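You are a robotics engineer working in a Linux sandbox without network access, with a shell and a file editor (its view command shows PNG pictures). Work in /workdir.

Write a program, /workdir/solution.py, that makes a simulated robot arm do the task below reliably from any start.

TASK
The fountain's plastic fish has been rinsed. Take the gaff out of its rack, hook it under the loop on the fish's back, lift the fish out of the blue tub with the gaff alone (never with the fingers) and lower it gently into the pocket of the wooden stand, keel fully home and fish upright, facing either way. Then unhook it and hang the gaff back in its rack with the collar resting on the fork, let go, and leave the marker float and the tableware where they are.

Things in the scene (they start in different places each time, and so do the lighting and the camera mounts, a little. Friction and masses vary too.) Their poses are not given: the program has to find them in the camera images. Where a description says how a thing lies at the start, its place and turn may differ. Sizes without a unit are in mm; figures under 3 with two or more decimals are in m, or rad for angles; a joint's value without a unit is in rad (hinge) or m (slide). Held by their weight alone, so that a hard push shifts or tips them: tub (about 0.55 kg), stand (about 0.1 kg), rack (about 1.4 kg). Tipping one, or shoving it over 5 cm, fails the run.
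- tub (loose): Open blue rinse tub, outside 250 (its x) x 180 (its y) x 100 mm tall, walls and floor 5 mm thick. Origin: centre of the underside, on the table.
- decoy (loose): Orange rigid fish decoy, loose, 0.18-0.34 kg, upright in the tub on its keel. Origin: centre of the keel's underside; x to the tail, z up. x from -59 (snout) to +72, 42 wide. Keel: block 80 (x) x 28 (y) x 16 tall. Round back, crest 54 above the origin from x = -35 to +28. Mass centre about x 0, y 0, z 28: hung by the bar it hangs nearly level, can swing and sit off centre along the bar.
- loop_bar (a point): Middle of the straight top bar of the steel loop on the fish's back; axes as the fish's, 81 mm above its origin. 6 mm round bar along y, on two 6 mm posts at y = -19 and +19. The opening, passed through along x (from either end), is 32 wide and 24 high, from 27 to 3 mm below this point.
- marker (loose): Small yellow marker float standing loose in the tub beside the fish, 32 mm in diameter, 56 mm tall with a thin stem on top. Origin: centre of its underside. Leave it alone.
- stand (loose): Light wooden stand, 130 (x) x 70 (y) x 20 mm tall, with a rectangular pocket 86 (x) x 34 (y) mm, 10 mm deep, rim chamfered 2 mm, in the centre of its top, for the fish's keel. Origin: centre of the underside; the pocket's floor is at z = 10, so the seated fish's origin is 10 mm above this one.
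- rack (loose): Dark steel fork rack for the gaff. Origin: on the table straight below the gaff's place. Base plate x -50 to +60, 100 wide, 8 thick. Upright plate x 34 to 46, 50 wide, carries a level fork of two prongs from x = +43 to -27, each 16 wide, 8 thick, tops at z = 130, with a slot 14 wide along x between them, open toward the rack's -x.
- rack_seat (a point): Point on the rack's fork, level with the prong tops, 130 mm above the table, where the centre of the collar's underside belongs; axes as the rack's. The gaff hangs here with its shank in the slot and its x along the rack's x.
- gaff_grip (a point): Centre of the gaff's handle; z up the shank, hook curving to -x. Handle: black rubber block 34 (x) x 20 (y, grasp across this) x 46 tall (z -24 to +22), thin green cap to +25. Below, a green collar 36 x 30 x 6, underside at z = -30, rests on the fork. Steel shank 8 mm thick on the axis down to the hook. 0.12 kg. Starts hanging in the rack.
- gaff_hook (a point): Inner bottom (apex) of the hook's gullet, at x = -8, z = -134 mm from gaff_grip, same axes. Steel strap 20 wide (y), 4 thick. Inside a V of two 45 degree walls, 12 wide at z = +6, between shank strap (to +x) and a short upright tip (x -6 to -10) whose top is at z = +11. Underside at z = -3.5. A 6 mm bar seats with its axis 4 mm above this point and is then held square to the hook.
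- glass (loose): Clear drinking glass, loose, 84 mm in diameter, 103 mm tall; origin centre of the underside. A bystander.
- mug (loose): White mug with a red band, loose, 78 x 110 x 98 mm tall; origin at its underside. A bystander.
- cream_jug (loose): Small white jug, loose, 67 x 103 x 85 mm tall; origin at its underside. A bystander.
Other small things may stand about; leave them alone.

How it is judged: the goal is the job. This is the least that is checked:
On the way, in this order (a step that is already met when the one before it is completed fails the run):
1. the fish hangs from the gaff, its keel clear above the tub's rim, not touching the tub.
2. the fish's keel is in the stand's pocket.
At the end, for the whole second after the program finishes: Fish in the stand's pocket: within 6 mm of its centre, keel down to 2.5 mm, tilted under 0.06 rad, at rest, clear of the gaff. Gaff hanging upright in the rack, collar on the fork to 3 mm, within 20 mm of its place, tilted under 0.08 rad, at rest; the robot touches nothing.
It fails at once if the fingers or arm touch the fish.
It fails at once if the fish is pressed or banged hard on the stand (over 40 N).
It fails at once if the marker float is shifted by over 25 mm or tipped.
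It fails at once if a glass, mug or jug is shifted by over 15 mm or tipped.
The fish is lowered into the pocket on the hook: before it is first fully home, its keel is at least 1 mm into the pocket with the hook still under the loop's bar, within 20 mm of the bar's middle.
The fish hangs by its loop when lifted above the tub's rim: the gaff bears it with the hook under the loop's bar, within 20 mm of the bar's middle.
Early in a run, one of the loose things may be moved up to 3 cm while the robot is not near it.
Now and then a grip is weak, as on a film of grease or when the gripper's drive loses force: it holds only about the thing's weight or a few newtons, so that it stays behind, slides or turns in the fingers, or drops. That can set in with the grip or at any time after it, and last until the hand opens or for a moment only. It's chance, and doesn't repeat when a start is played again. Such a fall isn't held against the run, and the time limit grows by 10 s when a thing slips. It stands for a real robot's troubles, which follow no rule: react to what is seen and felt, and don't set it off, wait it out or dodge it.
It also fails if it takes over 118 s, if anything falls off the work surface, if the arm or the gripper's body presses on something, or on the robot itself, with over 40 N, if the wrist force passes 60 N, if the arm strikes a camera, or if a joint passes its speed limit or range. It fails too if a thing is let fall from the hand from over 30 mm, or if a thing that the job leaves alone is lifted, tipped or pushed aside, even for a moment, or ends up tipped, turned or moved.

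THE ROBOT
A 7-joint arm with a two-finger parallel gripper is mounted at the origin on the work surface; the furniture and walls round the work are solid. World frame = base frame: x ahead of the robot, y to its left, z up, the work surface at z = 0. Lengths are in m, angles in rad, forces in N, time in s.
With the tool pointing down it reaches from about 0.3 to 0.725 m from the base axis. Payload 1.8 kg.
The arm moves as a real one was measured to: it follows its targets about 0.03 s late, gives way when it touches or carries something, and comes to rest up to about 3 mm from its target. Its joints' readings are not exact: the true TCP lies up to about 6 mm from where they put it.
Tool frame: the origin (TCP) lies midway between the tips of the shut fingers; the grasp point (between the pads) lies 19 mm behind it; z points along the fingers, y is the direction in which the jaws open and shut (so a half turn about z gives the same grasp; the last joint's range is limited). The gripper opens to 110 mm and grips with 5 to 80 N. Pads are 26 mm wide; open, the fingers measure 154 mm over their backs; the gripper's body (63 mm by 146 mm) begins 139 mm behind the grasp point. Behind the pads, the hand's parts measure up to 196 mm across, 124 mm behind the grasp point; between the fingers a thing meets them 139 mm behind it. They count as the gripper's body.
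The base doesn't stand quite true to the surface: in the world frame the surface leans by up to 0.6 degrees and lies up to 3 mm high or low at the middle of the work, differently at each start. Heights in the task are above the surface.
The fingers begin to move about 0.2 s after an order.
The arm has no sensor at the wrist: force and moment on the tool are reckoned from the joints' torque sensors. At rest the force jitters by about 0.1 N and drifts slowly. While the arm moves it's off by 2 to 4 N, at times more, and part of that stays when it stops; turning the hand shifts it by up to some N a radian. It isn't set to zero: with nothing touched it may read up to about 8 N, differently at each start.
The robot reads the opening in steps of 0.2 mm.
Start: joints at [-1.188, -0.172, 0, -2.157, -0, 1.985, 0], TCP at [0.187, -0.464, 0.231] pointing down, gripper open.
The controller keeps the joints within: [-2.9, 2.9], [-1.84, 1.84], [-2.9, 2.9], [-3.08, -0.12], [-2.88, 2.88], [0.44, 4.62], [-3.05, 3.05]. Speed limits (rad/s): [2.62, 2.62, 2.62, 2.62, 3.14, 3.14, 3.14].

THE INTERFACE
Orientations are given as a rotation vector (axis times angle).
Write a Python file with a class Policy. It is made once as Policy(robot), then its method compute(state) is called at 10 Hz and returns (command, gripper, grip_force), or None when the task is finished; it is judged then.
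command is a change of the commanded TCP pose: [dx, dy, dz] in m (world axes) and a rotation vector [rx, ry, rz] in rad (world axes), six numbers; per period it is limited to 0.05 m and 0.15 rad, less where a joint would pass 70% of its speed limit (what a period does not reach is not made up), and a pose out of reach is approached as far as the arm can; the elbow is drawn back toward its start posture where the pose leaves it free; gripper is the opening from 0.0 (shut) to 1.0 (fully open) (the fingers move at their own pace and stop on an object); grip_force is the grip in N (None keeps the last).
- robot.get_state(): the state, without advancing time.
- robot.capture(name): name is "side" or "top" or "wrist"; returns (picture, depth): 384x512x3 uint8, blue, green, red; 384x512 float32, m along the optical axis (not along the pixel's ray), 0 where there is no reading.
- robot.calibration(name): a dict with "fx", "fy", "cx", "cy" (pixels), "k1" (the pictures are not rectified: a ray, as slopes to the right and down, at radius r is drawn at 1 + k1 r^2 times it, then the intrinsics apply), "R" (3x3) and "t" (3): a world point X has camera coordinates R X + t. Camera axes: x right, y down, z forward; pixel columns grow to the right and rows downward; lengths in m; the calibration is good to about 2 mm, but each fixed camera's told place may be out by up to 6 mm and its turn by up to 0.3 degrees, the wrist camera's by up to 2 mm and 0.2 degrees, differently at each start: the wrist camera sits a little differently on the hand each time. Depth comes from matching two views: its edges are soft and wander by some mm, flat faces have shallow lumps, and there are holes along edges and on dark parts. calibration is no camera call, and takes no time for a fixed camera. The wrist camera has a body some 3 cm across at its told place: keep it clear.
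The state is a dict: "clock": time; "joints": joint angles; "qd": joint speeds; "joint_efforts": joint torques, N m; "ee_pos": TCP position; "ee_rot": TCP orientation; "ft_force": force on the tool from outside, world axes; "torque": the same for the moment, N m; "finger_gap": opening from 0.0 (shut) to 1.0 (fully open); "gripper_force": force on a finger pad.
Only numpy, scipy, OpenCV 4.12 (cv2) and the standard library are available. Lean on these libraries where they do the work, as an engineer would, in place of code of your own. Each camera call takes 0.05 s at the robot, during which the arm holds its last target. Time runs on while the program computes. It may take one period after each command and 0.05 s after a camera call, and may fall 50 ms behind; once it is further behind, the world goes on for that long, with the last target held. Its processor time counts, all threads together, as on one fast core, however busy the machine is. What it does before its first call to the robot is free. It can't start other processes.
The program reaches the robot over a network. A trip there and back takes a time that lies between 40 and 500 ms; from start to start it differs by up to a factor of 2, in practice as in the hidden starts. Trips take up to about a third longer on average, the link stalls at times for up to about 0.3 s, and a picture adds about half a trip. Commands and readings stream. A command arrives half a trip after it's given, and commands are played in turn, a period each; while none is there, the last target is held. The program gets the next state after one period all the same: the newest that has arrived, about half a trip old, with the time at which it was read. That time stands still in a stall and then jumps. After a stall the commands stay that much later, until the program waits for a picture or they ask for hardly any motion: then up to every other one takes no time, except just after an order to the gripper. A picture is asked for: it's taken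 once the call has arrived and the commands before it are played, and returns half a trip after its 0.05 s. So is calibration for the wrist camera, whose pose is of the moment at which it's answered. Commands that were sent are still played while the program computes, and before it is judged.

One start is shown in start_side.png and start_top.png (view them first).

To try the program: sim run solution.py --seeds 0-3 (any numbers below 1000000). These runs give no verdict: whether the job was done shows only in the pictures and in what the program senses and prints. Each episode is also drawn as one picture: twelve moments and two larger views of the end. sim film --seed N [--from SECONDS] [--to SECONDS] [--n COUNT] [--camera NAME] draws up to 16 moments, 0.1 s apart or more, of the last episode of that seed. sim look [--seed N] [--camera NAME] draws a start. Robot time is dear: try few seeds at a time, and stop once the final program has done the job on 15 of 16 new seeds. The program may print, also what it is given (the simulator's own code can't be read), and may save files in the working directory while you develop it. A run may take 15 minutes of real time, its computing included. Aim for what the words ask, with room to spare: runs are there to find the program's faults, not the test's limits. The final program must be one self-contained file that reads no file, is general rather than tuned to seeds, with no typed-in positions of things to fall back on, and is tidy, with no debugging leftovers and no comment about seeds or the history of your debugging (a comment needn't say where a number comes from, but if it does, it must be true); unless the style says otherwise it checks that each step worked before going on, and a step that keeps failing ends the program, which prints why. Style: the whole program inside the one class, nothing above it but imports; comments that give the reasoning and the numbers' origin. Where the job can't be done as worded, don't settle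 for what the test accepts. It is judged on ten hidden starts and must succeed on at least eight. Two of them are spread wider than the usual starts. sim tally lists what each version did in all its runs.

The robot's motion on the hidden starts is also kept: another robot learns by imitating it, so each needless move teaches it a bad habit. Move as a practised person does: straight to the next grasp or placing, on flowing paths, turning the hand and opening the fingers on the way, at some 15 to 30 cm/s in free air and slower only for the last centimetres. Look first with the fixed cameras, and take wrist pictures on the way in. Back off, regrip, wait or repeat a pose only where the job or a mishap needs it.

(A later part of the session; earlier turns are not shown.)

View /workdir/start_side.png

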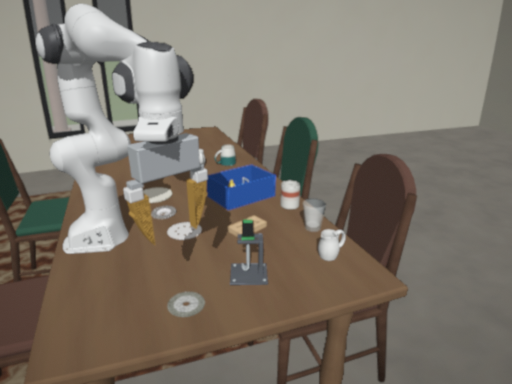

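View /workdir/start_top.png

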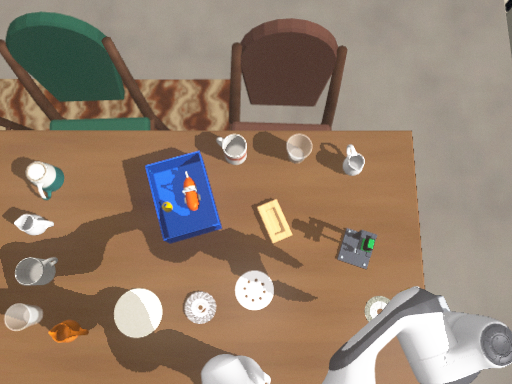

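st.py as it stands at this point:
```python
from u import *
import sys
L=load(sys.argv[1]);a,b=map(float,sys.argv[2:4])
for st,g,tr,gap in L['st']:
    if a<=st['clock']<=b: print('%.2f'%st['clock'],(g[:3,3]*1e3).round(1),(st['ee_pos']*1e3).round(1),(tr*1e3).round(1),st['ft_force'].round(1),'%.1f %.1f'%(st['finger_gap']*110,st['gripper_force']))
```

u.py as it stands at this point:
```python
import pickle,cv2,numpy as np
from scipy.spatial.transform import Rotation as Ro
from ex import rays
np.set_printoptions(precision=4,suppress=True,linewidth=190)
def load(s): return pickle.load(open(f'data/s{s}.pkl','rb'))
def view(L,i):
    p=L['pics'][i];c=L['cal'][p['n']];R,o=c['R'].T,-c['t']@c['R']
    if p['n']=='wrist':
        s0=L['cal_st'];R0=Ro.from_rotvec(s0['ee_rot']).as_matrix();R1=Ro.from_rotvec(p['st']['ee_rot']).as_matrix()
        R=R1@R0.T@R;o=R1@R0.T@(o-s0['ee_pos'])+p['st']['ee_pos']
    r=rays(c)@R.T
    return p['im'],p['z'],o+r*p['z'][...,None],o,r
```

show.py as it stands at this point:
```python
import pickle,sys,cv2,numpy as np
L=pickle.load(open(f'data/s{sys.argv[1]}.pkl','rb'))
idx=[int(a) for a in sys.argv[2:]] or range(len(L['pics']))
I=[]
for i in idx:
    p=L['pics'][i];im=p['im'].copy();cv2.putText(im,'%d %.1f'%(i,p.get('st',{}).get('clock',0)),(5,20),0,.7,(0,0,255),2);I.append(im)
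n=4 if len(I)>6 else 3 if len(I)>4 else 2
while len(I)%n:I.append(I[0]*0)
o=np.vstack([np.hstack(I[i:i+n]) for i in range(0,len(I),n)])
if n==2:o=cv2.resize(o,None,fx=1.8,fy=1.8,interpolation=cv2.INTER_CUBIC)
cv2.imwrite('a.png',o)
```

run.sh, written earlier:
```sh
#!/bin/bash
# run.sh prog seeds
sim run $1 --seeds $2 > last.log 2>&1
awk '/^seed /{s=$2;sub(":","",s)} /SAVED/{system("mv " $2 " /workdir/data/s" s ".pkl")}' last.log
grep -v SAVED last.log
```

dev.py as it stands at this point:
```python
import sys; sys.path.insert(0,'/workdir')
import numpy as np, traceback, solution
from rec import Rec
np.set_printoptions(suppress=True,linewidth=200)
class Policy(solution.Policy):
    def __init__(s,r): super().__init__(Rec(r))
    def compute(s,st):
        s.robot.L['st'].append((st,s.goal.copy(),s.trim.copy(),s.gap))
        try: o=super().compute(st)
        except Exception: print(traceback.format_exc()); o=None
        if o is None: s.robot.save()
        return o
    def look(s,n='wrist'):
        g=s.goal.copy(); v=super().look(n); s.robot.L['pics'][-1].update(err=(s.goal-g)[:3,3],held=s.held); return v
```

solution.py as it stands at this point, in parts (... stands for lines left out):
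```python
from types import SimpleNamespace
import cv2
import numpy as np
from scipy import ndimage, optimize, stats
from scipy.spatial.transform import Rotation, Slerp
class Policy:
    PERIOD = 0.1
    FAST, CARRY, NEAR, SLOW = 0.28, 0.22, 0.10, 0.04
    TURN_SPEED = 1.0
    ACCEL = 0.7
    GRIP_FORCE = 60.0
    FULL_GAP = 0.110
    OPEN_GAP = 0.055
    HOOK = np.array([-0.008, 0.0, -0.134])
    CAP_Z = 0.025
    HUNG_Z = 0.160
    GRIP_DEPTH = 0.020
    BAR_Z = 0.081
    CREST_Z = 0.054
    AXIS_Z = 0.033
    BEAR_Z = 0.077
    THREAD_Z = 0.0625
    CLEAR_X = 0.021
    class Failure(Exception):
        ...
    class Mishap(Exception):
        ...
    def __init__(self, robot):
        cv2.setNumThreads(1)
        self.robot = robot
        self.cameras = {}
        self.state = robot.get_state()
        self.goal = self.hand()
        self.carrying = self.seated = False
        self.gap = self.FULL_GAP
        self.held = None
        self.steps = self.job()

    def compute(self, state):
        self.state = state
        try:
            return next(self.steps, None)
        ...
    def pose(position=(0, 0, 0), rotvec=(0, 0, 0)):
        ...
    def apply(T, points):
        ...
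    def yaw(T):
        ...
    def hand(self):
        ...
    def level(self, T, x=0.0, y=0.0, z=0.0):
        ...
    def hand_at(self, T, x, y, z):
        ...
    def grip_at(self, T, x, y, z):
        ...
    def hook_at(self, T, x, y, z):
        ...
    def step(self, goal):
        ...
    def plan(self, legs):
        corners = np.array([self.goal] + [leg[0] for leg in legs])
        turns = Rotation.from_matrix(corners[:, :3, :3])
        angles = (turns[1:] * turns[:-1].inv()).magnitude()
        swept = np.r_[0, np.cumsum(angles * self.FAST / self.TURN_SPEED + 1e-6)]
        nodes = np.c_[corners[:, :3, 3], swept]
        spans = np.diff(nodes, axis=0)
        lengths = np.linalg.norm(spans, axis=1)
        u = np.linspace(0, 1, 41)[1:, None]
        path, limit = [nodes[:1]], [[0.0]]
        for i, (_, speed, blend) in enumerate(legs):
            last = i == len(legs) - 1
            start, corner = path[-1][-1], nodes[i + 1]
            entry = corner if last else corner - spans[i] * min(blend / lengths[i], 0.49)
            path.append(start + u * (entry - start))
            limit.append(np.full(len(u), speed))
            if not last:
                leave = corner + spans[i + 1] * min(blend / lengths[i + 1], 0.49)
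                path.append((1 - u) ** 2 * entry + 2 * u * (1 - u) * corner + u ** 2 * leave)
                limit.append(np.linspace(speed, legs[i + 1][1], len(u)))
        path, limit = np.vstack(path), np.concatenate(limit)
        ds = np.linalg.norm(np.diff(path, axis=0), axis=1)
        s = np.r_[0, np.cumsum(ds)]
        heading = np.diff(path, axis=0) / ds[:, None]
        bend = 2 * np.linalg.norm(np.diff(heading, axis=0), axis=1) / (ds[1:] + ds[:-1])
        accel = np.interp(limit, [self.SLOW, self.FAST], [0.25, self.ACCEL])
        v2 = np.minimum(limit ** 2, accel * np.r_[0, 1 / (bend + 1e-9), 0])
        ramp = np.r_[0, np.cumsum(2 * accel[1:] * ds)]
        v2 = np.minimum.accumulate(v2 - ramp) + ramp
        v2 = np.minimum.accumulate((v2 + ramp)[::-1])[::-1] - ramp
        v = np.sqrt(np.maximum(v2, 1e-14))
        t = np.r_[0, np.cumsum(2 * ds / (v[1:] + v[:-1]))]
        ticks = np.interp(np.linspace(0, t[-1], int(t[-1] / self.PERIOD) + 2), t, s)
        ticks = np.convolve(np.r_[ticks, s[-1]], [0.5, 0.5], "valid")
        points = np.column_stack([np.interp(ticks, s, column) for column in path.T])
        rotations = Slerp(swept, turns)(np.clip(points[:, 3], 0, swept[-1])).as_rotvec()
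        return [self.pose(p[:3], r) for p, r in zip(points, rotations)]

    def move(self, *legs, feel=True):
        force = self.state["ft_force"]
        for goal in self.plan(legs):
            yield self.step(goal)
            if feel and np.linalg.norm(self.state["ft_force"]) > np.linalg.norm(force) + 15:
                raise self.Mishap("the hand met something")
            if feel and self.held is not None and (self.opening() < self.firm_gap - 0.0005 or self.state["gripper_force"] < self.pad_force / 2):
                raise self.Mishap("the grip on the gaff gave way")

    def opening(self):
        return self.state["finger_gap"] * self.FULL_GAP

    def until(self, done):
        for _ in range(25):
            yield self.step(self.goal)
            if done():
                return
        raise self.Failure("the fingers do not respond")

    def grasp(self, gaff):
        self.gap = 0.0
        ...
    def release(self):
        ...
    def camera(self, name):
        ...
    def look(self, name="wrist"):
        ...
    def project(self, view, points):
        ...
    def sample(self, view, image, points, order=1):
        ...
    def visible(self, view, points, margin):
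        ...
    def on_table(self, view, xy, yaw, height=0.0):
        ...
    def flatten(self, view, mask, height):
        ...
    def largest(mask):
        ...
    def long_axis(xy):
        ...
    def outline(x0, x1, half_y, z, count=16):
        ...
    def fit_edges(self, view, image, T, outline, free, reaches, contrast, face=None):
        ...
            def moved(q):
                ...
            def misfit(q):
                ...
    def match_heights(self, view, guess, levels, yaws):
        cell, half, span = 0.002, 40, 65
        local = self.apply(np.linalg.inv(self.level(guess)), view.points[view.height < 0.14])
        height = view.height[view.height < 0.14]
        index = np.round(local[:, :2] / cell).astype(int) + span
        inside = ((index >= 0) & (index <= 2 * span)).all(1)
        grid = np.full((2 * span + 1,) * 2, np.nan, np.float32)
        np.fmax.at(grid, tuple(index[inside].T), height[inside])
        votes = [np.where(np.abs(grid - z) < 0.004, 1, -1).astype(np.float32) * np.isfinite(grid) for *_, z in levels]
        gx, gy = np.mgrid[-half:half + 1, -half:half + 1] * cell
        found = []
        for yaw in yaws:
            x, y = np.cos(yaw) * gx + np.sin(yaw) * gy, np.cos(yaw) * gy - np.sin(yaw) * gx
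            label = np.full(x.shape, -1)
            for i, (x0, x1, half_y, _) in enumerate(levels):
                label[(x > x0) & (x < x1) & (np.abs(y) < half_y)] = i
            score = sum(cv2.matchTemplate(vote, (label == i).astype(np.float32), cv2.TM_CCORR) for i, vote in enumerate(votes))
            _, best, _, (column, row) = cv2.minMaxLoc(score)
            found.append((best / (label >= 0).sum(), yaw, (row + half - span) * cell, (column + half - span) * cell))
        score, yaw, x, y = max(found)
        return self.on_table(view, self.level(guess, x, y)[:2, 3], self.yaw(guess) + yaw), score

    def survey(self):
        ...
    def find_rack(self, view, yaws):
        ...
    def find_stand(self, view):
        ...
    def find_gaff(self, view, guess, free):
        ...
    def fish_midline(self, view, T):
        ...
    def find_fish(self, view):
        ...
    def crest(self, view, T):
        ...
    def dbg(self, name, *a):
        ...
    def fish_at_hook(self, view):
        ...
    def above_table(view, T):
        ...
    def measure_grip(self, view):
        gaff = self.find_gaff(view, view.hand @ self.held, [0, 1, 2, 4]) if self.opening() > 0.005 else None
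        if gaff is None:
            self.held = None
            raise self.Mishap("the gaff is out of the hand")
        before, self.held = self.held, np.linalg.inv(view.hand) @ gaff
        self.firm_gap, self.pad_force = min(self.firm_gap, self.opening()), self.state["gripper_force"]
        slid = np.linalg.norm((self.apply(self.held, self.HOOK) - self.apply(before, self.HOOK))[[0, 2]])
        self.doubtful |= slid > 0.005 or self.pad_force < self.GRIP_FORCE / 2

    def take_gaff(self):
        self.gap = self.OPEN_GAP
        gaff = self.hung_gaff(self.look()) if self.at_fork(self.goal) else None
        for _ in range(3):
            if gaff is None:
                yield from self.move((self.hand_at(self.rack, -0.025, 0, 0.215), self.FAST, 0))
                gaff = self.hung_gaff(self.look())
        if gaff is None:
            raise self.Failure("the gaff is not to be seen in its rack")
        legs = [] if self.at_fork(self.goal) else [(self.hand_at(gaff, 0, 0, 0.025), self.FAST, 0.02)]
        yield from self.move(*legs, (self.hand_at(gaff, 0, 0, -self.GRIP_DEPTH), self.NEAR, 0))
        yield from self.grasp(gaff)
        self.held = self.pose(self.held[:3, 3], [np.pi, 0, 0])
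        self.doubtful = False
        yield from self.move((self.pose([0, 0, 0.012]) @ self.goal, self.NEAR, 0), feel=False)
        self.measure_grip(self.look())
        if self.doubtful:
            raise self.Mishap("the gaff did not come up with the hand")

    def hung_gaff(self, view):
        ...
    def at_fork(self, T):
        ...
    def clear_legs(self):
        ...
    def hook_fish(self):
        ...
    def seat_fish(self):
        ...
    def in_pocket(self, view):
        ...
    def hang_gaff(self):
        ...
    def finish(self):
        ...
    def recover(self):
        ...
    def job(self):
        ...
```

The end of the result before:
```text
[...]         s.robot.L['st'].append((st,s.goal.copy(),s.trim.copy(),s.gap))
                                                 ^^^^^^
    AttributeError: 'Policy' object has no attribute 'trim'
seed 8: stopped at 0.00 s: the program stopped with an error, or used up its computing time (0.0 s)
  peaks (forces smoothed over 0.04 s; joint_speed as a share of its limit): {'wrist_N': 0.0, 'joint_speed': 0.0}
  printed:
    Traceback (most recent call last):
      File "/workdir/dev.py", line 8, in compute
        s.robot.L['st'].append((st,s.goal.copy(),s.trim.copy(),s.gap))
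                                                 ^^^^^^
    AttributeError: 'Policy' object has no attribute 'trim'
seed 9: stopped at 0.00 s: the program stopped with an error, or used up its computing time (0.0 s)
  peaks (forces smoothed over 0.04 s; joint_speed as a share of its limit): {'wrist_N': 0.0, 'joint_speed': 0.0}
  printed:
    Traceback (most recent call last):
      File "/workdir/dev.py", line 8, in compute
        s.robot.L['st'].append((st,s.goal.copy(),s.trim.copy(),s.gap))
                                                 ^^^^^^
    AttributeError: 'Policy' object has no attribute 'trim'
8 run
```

```bash
cd /workdir; sed -i 's/s.trim.copy()/np.zeros(0)/' dev.py; ./run.sh dev.py 2-5 | grep -v -e drawn
```

```text
seed 2: ran (25.57 s, 0.5 s of it while the program computed)
  peaks (forces smoothed over 0.04 s; joint_speed as a share of its limit): {'wrist_N': 5.85, 'joint_speed': 0.29}
  printed:
    0.4 top [ 449.8 -303.7    4.4][  9.  -2. -73.] [521.1 211.4  14.2][   9.   -1. -310.] [ 580.9 -136.8    6.3][  9.  -3. -54.]
    2.8 rack [ 444.6 -311.4   -4.1][  4.  -5. -85.] [ 447.3 -311.5   -4.1][  4.  -5. -73.] 0.3822 0.7812
    2.8 gaff [18.1  7.2 62.8][  5.   2. -19.] [ -1.5  -0.3 160.8][-0.  0. 28.] 495 1.0
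    5.1 gaff [ -0.5   1.5 -20.8][-0.  8. -0.] [ -2.1  -2.8 173.2][-6. -1. 30.] 1075 1.0
    7.2 s: the grip on the gaff gave way
    7.5 gaff [ -0.5   1.5 -18. ][-0.  7. -0.] [-22.3 281.6 276.4][  -8.    4. -112.] 1006 1.0
    9.3 gaff [ -0.5   1.6 -18.1][-0.  9. -0.] [ 11.7 523.9 274.6][   2.    2. -229.] 1012 1.0
    9.3 fish [523.9 205.4   4.5][   7.   -3. -304.] [523.5 203.5   4.5][   7.   -3. -273.] 191 0.0816 32 1.0 0.0
    12.0 gaff [ -0.5   1.6 -18.1][-0. 10. -0.] [ 44.2 519.3 229.4][ -10.    2. -221.] 1022 1.0
    12.0 hang -0.0006 0.0004 8 0.0168
    15.4 gaff [ -0.5   1.6 -18.1][-0.  9. -0.] [121.5 185.2 267.5][-4.  9. 33.] 1009 1.0
    15.4 hang -0.0004 0.0007 17 0.0557
    15.4 stand [ 592.5 -133.6   -2.2][  5.  -6. -75.] [ 593.1 -133.5   -2.2][  5.  -6. -54.] 0.1132 0.7083
    17.3 gaff [ -0.5   1.5 -18. ][-0. 11. -0.] [140.5 190.6 217.4][-1.  1. 10.] 1013 1.0
    17.3 hang 0.0037 0.0002 13 0.01
    17.3 stand [ 592.4 -134.6   -2.6][  4.  -6. -61.] [ 594.4 -133.7   -2.6][  4.  -6. -75.] 0.0779 0.5104
    17.3 SEAT [-0.1  1.5 10. ][ -5.   6. -13.] [ -0.   -1.  -10.5][-1. -0. 13.]
    21.2 gaff [ -0.4   1.5 -18.3][-0. 12. -0.] [-54.9  -0.5 190.2][-8.  4. -2.] 1016 1.0
    21.2 rack [ 444.4 -311.3   -3.9][  5.  -4. -88.] [ 444.6 -311.4   -3.9][  5.  -4. -85.] 0.4179 0.6094
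    24.1 rack [ 444.1 -311.7   -4.1][  4.  -5. -87.] [ 446.4 -311.4   -4.1][  4.  -5. -88.] 0.3607 0.7812
    24.1 gaff [-1.1 -0.3 50.1][6. 1. 0.] [ -0.    0.1 161. ][-0.  0. -2.] 511 1.0
    24.1 DONE [ -0.    0.1 161. ][-0.  0. -2.]
seed 3: ran (28.97 s, 0.6 s of it while the program computed)
  peaks (forces smoothed over 0.04 s; joint_speed as a share of its limit): {'wrist_N': 5.07, 'joint_speed': 0.23}
  printed:
    0.4 top [ 550.7 -280.9   -2.7][ -1.  -8. 164.] [444.4 175.1   1.2][ -1.  -8. 119.] [604.  -52.6  -2.4][ -1.  -8. 215.]
    3.3 rack [ 551.1 -280.7   -0.3][  1. -11. 161.] [ 552.7 -280.6   -0.3][  1. -11. 164.] 0.4094 0.7656
    3.3 gaff [24.   0.9 53.1][ 2.  7. 21.] [ -0.4  -1.  159.5][ -0.   0. -20.] 616 1.0
    5.8 gaff [  0.4   1.2 -20.8][-0. 25. -0.] [ -0.6  -3.3 171.9][ -3. -10. -20.] 1076 1.0
    5.8 s: the gaff did not come up with the hand
    6.1 gaff [  0.5   1.2 -20.9][-0. 23. -0.] [ -0.6  -3.2 171.9][ -3.  -8. -20.] 1085 1.0
    7.5 rack [ 551.2 -281.1   -0.4][  1. -11. 156.] [ 553.1 -280.4   -0.4][  1. -11. 161.] 0.254 0.6719
    7.5 gaff [  0.2   0.4 -20.7][-0. 35.  1.] [ -0.5   1.5 159.9][ 0. -0.  4.] 1074 1.0
    9.4 gaff [ -0.8   1.2 -19.9][-0. 17. -0.] [ -0.6   0.1 171.3][-1. -6.  4.] 1014 1.0
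    12.9 gaff [ -0.8   1.3 -19.9][-0. 17.  0.] [-55.2 469.2 260.9][  3.  12. -36.] 1008 0.9625
    12.9 fish [453.  180.2   4.7][  6. -12. 119.] [453.5 180.1   4.7][  6. -12. 119.] 182 0.0814 34 1.0 0.0002
    15.8 gaff [ -0.9   1.3 -19.8][-0. 15.  0.] [-14.7 470.  228.8][  1.  13. -37.] 1012 0.9625
    15.8 hang 0.0009 0.0004 18 0.0185
    18.9 gaff [ -0.9   1.2 -19.9][-0. 15.  0.] [ 89.5 216.6 255.3][-3. 13. 59.] 1016 0.975
    18.9 hang 0.0008 0.0004 18 0.0447
    18.9 stand [627.1 -59.7   1.5][  3. -13. 214.] [628.1 -59.7   1.5][  3. -13. 215.] 0.2015 0.6146
    20.9 gaff [ -0.9   1.2 -19.8][-0. 16.  0.] [118.9 207.8 216.9][ 4.  9. 56.] 1015 0.975
    20.9 hang 0.0054 -0.0005 17 0.011
    20.9 stand [628.  -60.4   1.3][  2. -13. 217.] [629.1 -59.3   1.3][  2. -13. 214.] 0.1286 0.625
    20.9 SEAT [-1.2  1.4 11. ][-0. 13. -4.] [  0.7  -0.9 -10.2][-1. -0.  3.]
    24.5 gaff [ -0.8   1.2 -19.9][-0. 15.  0.] [-55.   -0.8 190. ][-3. 14.  1.] 1014 0.975
    24.5 rack [ 551.  -280.5   -0.2][  2. -12. 160.] [ 551.2 -281.1   -0.2][  2. -12. 156.] 0.4211 0.8281
    27.5 rack [ 551.1 -281.    -0.1][  1. -12. 160.] [ 551.  -280.5   -0.1][  1. -12. 160.] 0.3853 0.7812
    27.5 gaff [-1.  -1.  51.5][1. 8. 7.] [ -0.5   1.6 159.5][ -0.  -0. -10.] 497 1.0
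    27.5 DONE [ -0.5   1.6 159.5][ -0.  -0. -10.]
seed 4: ran (27.09 s, 0.47 s of it while the program computed)
  peaks (forces smoothed over 0.04 s; joint_speed as a share of its limit): {'wrist_N': 5.25, 'joint_speed': 0.38}
  printed:
    0.5 top [ 384.6 -319.8   -5.7][  -2.    9. -262.] [501.8 175.5  -2.2][  -2.    9. -267.] [ 624.5 -166.9   -7.9][  1.   9. 427.]
    2.7 rack [ 391.6 -325.2    3.9][  -2.    3. -254.] [ 393.2 -326.2    3.9][  -2.    3. -262.] 0.3819 0.7656
    2.7 gaff [34.2  2.4 46.2][  1.  -3. -13.] [  1.8   0.4 159.8][0. 0. 3.] 621 1.0
    5.7 gaff [ -0.6   1.1 -20.4][-0. -3.  0.] [  1.9  -0.5 171.6][ 6. -2.  5.] 1039 1.0
    9.4 gaff [ -0.6   1.2 -20.4][-0. -3. -0.] [-41.1 512.1 253.8][  3.  -0. -13.] 1037 1.0
    9.4 fish [513.6 170.5   7.2][   0.    3. -261.] [514.  170.3   7.2][   0.    3. -261.] 183 0.0821 33 1.0 -0.0003
    12.3 gaff [ -0.6   1.2 -20.3][-0. -2. -0.] [  2.4 508.9 228.2][-2. -5. -9.] 1037 1.0
    12.3 hang 0.0003 -0.0005 18 0.0178
    16.1 gaff [ -0.6   1.1 -20.4][-0. -4. -0.] [185.6 212.3 247.8][  4.   2. 683.] 1035 1.0
    16.1 hang 0.0004 0.0002 18 0.0371
    16.1 stand [ 649.6 -180.     3.1][ -2.   4. 438.] [ 650.  -179.5    3.1][ -2.   3. 427.] 0.2601 0.5938
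    18.2 gaff [ -0.6   1.1 -20.3][-0. -3. -0.] [218.9 210.2 217. ][  3.  -6. 691.] 1037 0.9875
    18.2 hang 0.0034 0.0002 18 0.0098
    18.2 stand [ 649.6 -180.8    2.6][ -4.   4. 439.] [ 651.5 -179.2    2.5][ -4.   4. 438.] 0.0729 0.5729
    18.2 SEAT [1.  1.2 9.8][ 3. -4. -2.] [ -0.4  -0.7 -10.5][-1.  0.  2.]
    22.4 gaff [ -0.6   1.1 -20.4][-0. -2. -0.] [-55.3  -0.4 189.7][-1. -1. -2.] 1038 0.9875
    22.4 rack [ 392.4 -325.4    3.9][  -2.    4. -257.] [ 391.6 -325.2    3.9][  -2.    4. -254.] 0.416 0.7188
    25.6 rack [ 391.4 -325.8    3.9][  -3.    4. -251.] [ 394.4 -325.9    3.8][  -3.    4. -257.] 0.3806 0.7656
    25.6 gaff [-2.1  0.3 51.1][-4. -8. -4.] [  0.3   0.8 159.8][ 0. -0. -2.] 499 1.0
    25.6 DONE [  0.3   0.8 159.8][ 0. -0. -2.]
seed 5: ran (27.07 s, 0.5 s of it while the program computed)
  peaks (forces smoothed over 0.04 s; joint_speed as a share of its limit): {'wrist_N': 5.29, 'joint_speed': 0.25}
  printed:
    0.6 top [ 498.1 -343.3   -4.3][  9.   2. 144.] [591.6 140.5   4.6][   8.    4. -331.] [ 443.  -181.8   -2.8][  9.   1. 351.]
    3.4 rack [ 501.9 -350.5   -1.2][  6.  -2. 140.] [ 503.2 -350.6   -1.2][  6.  -2. 144.] 0.4033 0.75
    3.4 gaff [24.5  5.9 53.2][  7.  -1. -26.] [ -1.8   0.1 159. ][ 0.  0. 28.] 537 1.0
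    6.2 gaff [  0.6   1.7 -20. ][-0. 10.  0.] [ -1.9  -2.  170.5][-7. -3. 29.] 1063 0.9625
    9.9 gaff [  0.7   1.8 -20.4][-0.  7.  0.] [138.6 485.2 261.7][  -0.    3. -469.] 1058 0.975
    9.9 fish [601.7 135.4   7.9][   9.   -2. -327.] [602.  136.1   7.9][   9.   -2. -311.] 178 0.081 24 1.0 -0.0006
    12.9 gaff [  0.7   1.7 -20.2][-0.  7.  0.] [174.3 463.1 229.7][ -11.    1. -469.] 1070 1.0
    12.9 hang 0.0009 0.0001 18 0.0187
    16.8 gaff [  0.6   1.7 -20.2][-0.  9.  0.] [-34.6 175.8 256.5][ -4.   6. 212.] 1059 0.9625
    16.8 hang 0.0012 0.0003 18 0.0465
    16.8 stand [ 422.  -173.3   -0.1][  8.  -5. 353.] [ 424.4 -171.6   -0. ][  8.  -5. 351.] 0.0296 0.375
    18.8 gaff [  0.5   1.7 -20.2][-0.  8. -0.] [-46.7 188.8 217.2][ -6.   2. 213.] 1052 0.975
    18.8 hang 0.0032 0.0009 18 0.0096
    18.8 stand [ 422.  -173.6   -0.5][  8.  -5. 356.] [ 423.9 -172.6   -0.5][  8.  -5. 353.] 0.104 0.5729
    18.8 SEAT [-0.6  0.5  9.6][-7.  6. -3.] [ -0.1  -0.3 -10.5][0. 0. 3.]
    22.3 gaff [  0.6   1.7 -20.2][-0.  6. -0.] [-54.6  -0.1 189. ][-5.  5.  3.] 1068 0.9875
    22.3 rack [ 503.1 -350.1   -1.4][  6.  -3. 145.] [ 501.9 -350.5   -1.4][  6.  -3. 140.] 0.456 0.7031
    25.6 rack [ 502.2 -350.8   -1.2][  6.  -3. 143.] [ 505.1 -349.8   -1.2][  6.  -3. 145.] 0.375 0.7188
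    25.6 gaff [-1.3 -0.8 51.9][ 5. -2.  3.] [  1.    1.3 159.1][-0.  0. -2.] 522 1.0
    25.6 DONE [  1.    1.3 159.1][-0.  0. -2.]
4 run
```

```bash
cd /workdir; python3 st.py 2 6.7 8.5; python3 -c "
from u import *
for s in (2,3,4,5):
    print([list((p['err']*1e3).round(1).tolist()) for p in load(s)['pics'][1:]])
"; python3 show.py 5
```

View /workdir/a.png

```text
6.72 [ 416.2 -172.8  257.2] [ 406.7 -222.9  258. ] [] [ 0.2  1.2 -4.7] 17.9 60.0
6.83 [ 422.  -145.8  256.9] [ 412.1 -194.8  257.3] [] [-0.6  0.4 -3.5] 17.9 60.0
6.92 [ 427.8 -118.8  256.6] [ 418.  -168.2  257.3] [] [-0.5 -0.4 -4.6] 17.9 60.0
7.03 [433.7 -91.8 256.2] [ 423.9 -141.7  256.8] [] [-0.4 -0.2 -4.4] 17.9 60.0
7.12 [439.5 -64.8 255.9] [ 429.7 -114.4  256.1] [] [-0.3  0.8 -4. ] 17.9 60.0
7.22 [445.3 -37.8 255.6] [435.4 -87.1 255.8] [] [-0.3 -0.6 -5.2] 19.3 11.1
7.61 [446.  -26.6 255.4] [444.9 -37.9 255.6] [] [ 0.  -1.1 -4.1] 17.4 60.0
7.71 [447.4 -20.6 255.4] [444.5 -41.2 255. ] [] [ 0.1 -1.9 -5.9] 17.4 60.0
7.81 [449.9  -9.3 255.4] [445.1 -34.8 254.8] [] [-0.9  0.3 -5.7] 17.4 60.0
7.91 [453.9   8.5 255.4] [446.4 -26.8 255.4] [] [-0.2 -1.5 -4.9] 17.4 60.0
8.01 [459.   31.5 255.3] [448.8 -16.7 255.5] [] [ 0.6 -2.3 -3.9] 17.4 60.0
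8.11 [464.6  56.7 255.3] [453.    0.8 255.1] [] [-0.2 -2.4 -4.2] 17.4 60.0
8.21 [470.3  82.1 255.3] [458.4  25.5 254.9] [] [ 0.1  0.3 -4.7] 17.4 60.0
8.31 [475.9 107.5 255.3] [463.8  52.4 255. ] [] [ 0.   0.2 -5.7] 17.4 60.0
8.41 [481.6 132.9 255.3] [469.3  78.  255. ] [] [ 0.9 -0.1 -4.6] 17.4 60.0
[[0.4, 0.1, 0.1], [-0.5, -1.2, -0.4], [0.3, 9.1, -0.2], [-0.3, -8.4, -0.3], [0.4, -1.2, -1.5], [-0.5, 0.0, -0.5], [-0.1, 0.9, 2.1], [-0.1, -0.6, -0.1], [0.8, -0.4, 0.8]]
[[0.8, -0.1, 0.1], [-0.9, -1.2, -0.4], [-0.0, 0.0, -0.0], [-0.3, 0.2, 0.5], [0.3, -0.2, -0.4], [-0.9, 0.8, -0.1], [1.2, -0.1, -1.3], [-0.2, -0.9, -0.6], [-0.1, 1.0, 1.5], [-0.1, -0.9, -0.2], [0.9, 0.4, 1.1]]
[[-0.7, -0.5, 0.4], [0.9, 0.2, -0.6], [-0.7, 0.0, -0.5], [0.8, -1.3, -1.3], [-0.2, 0.6, -0.4], [-0.2, 0.4, 1.9], [-0.4, -0.4, -0.4], [1.1, 0.1, 0.9]]
[[0.6, -0.5, 0.1], [-0.8, -0.8, -0.5], [-0.1, 1.2, -0.5], [0.6, -1.4, -1.1], [-0.7, 0.1, 0.0], [-0.3, 0.1, 2.0], [0.3, -0.1, -1.0], [1.2, 0.5, 1.1]]
```

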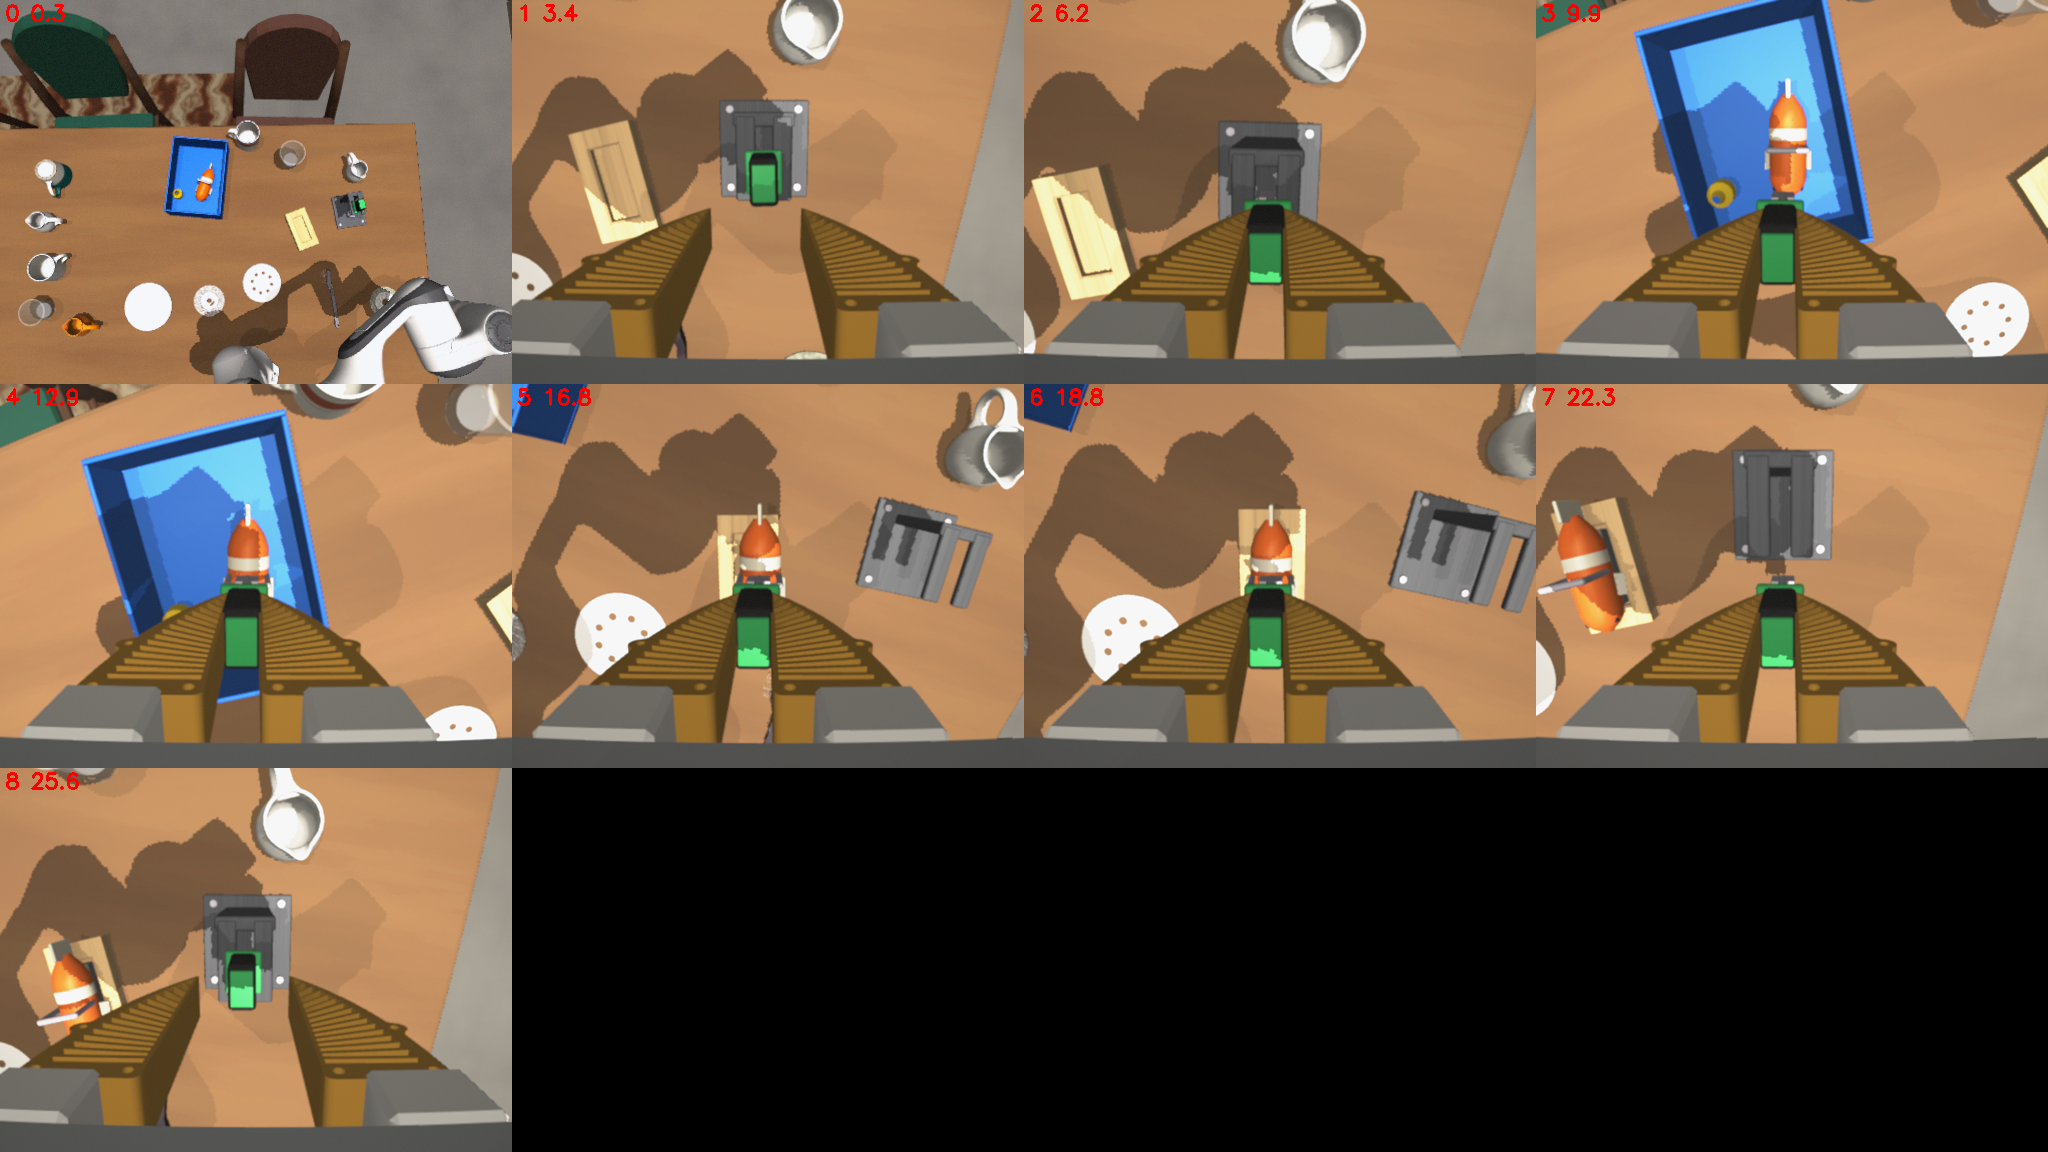

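```bash
cd /workdir; cat > ed.py <<'E'
import re
class S:
    def __init__(s): s.t=open('/workdir/solution.py').read()
    def sub(s,name,new):
        m=re.search(r'    def %s\(.*?(?=\n    (def |@|# --)|\Z)'%name,s.t,re.S)
        s.t=s.t[:m.start()]+new.lstrip('\n')+s.t[m.end():]
    def rep(s,a,b):
        assert a in s.t,a
        s.t=s.t.replace(a,b)
    def save(s): open('/workdir/solution.py','w').write(s.t)
E
python3 - <<'E'
from ed import S
s=S()
s.sub('move','''
    def move(self, *legs, feel=True):
        force = np.linalg.norm(self.state["ft_force"])
        path, ticks = self.plan(legs)
        for before, tick in zip(ticks, ticks[1:]):
            yield self.step(path(tick))
            if np.linalg.norm(self.state["ft_force"]) > force + 15:
                for back in ticks[ticks < tick][::-1][:4]:
                    yield self.step(path(back))
                yield self.step(self.goal)
                raise self.Mishap("the hand met something")
            if feel and self.held is not None and (self.opening() < self.firm_gap - 0.0005 or self.state["gripper_force"] < self.pad_force / 2):
                for share in (0.6, 0.85, 0.9):
                    yield self.step(path(tick + share * (tick - before)))
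                raise self.Mishap("the grip on the gaff gave way")
''')
a=s.t.index('        ticks = np.convolve');b=s.t.index('    def move')
s.t=s.t[:a]+'''        slerp = Slerp(swept, turns)

        def pose_at(distance):
            point = [np.interp(distance, s, column) for column in path.T]
            return self.pose(point[:3], slerp(min(point[3], swept[-1])).as_rotvec())

        return pose_at, np.convolve(np.r_[0, ticks, s[-1]], [0.5, 0.5], "valid")

'''+s.t[b:]
s.rep('''        slid = np.linalg.norm((self.apply(self.held, self.HOOK) - self.apply(before, self.HOOK))[[0, 2]])
        self.doubtful |= slid > 0.005 or''','''        slid, turned = self.held[2, 3] + self.GRIP_DEPTH, abs(self.held[0, 2])
        self.doubtful = slid > 0.006 or turned > 0.08 or''')
s.rep("before, self.held = self.held, np.linalg.inv(view.hand) @ gaff","self.held = np.linalg.inv(view.hand) @ gaff")
s.rep("* np.isfinite(grid) for","* (grid < max(level[3] for level in levels) + 0.01) for")
s.rep('''            self.look()
            raise self.Failure("dropped")''','''            self.gap = self.FULL_GAP
            yield from self.move((self.pose([-0.04,0,0.3-self.goal[2,3]]) @ self.goal, self.FAST, 0))
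            view = self.look()
            g = self.largest((view.green > 0.1) & (view.height > 0) & (view.height < 0.2))
            c = np.median(view.points[g], axis=0)
            yield from self.move((self.hand_at(self.pose(c), -0.06, 0, 0.17 - c[2]/2), self.FAST, 0))
            self.look(); self.look('top')
            raise self.Failure("dropped")''')
s.save()
E
cat > inj.py <<'E'
import sys; sys.path.insert(0,'/workdir')
import dev, json, os, numpy as np
# test only: stage a drop by parting the fingers; cases are claimed from /workdir/cases/
class Policy(dev.Policy):
    def __init__(s,r):
        for f in sorted(os.listdir('/workdir/cases')):
            try: os.remove('/workdir/cases/'+f); break
            except OSError: pass
        _,s.ph,n=f.split('-'); s.n=int(n); s.k=None; print('CASE',f)
        super().__init__(r)
        orig=getattr(s,s.ph)
        def wrap(*a):
            if s.k is None: s.k=0
            yield from orig(*a)
        setattr(s,s.ph,wrap)
    def compute(s,st):
        o=super().compute(st)
        if s.k is not None and o is not None:
            s.k+=1
            if s.n<=s.k<s.n+3: return o[0],0.205,o[2]
        return o
E
mkdir -p cases; (cd cases; touch a-hook_fish-14 b-hook_fish-22 c-hook_fish-50 d-seat_fish-2 e-seat_fish-16 f-hang_gaff-18); ./run.sh inj.py 10-15 | grep -E 'seed|CASE| s: |Stopped|Error|top'
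python3 - <<'E'
from u import *
cv2.imwrite('a.png',np.vstack([np.hstack([load(s)['pics'][-2]['im'] for s in r]) for r in((10,11,12),(13,14,15))]))
E
```

View /workdir/a.png

```text
seed 10: ran (11.82 s, 0.13 s of it while the program computed)
    CASE a-hook_fish-14
    0.5 top [ 522.4 -388.2   -5.3][   8.    8. -289.] [646.6 168.9   3.6][  8.   8. -63.] [ 436.2 -139.1   -2.6][ 10.   6. 286.]
    7.2 s: the grip on the gaff gave way
    7.5 s: the gaff is out of the hand
    Stopped: dropped
seed 11: ran (18.64 s, 0.17 s of it while the program computed)
    CASE d-seat_fish-2
    0.6 top [ 380.2 -441.4   -2.2][ -4.   1. 252.] [491.  234.7   0.2][  -4.    0. -289.] [ 494.5 -243.5   -3. ][  -4.    0. -327.]
    13.9 s: the grip on the gaff gave way
    14.3 s: the gaff is out of the hand
    Stopped: dropped
seed 12: ran (13.5 s, 0.14 s of it while the program computed)
    CASE b-hook_fish-22
    0.6 top [ 526.4 -314.1   -4.4][  -1.  -10. -196.] [542.8 149.5  -0.1][   1.  -10. -510.] [466.1 -84.3  -5.4][ -1. -10. -73.]
    8.6 s: the grip on the gaff gave way
    9.0 s: the gaff is out of the hand
    Stopped: dropped
seed 13: ran (16.71 s, 0.17 s of it while the program computed)
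    CASE c-hook_fish-50
    0.5 top [ 440.7 -391.4    2.7][  3.   3. 245.] [591.7 158.    8.7][   2.    4. -383.] [ 576.1 -244.5    2.7][  3.   3. 286.]
    11.8 s: the grip on the gaff gave way
    12.1 s: the gaff is out of the hand
    Stopped: dropped
seed 14: ran (19.22 s, 0.07 s of it while the program computed)
    CASE e-seat_fish-16
    0.6 top [ 394.4 -272.8    3.8][ -5.  -2. 380.] [622.   49.7   8.1][ -5.  -3. 139.] [431.6 -84.7   3.1][ -4.  -4. -90.]
    14.6 s: the grip on the gaff gave way
    15.0 s: the gaff is out of the hand
    Stopped: dropped
seed 15: ran (23.62 s, 0.3 s of it while the program computed)
    CASE f-hang_gaff-18
    0.5 top [ 387.6 -276.9   -4.9][10.  1. 30.] [543.3 132.9   4.2][  10.    3. -311.] [480.8 -99.2  -3.2][  10.    3. -427.]
    19.1 s: the grip on the gaff gave way
    19.5 s: the gaff is out of the hand
    Stopped: dropped
seed 10 drawn, picture: /workdir/pics/film_27_10.png
seed 11 drawn, picture: /workdir/pics/film_27_11.png
seed 12 drawn, picture: /workdir/pics/film_27_12.png
seed 13 drawn, picture: /workdir/pics/film_27_13.png
seed 14 drawn, picture: /workdir/pics/film_27_14.png
seed 15 drawn, picture: /workdir/pics/film_27_15.png
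```

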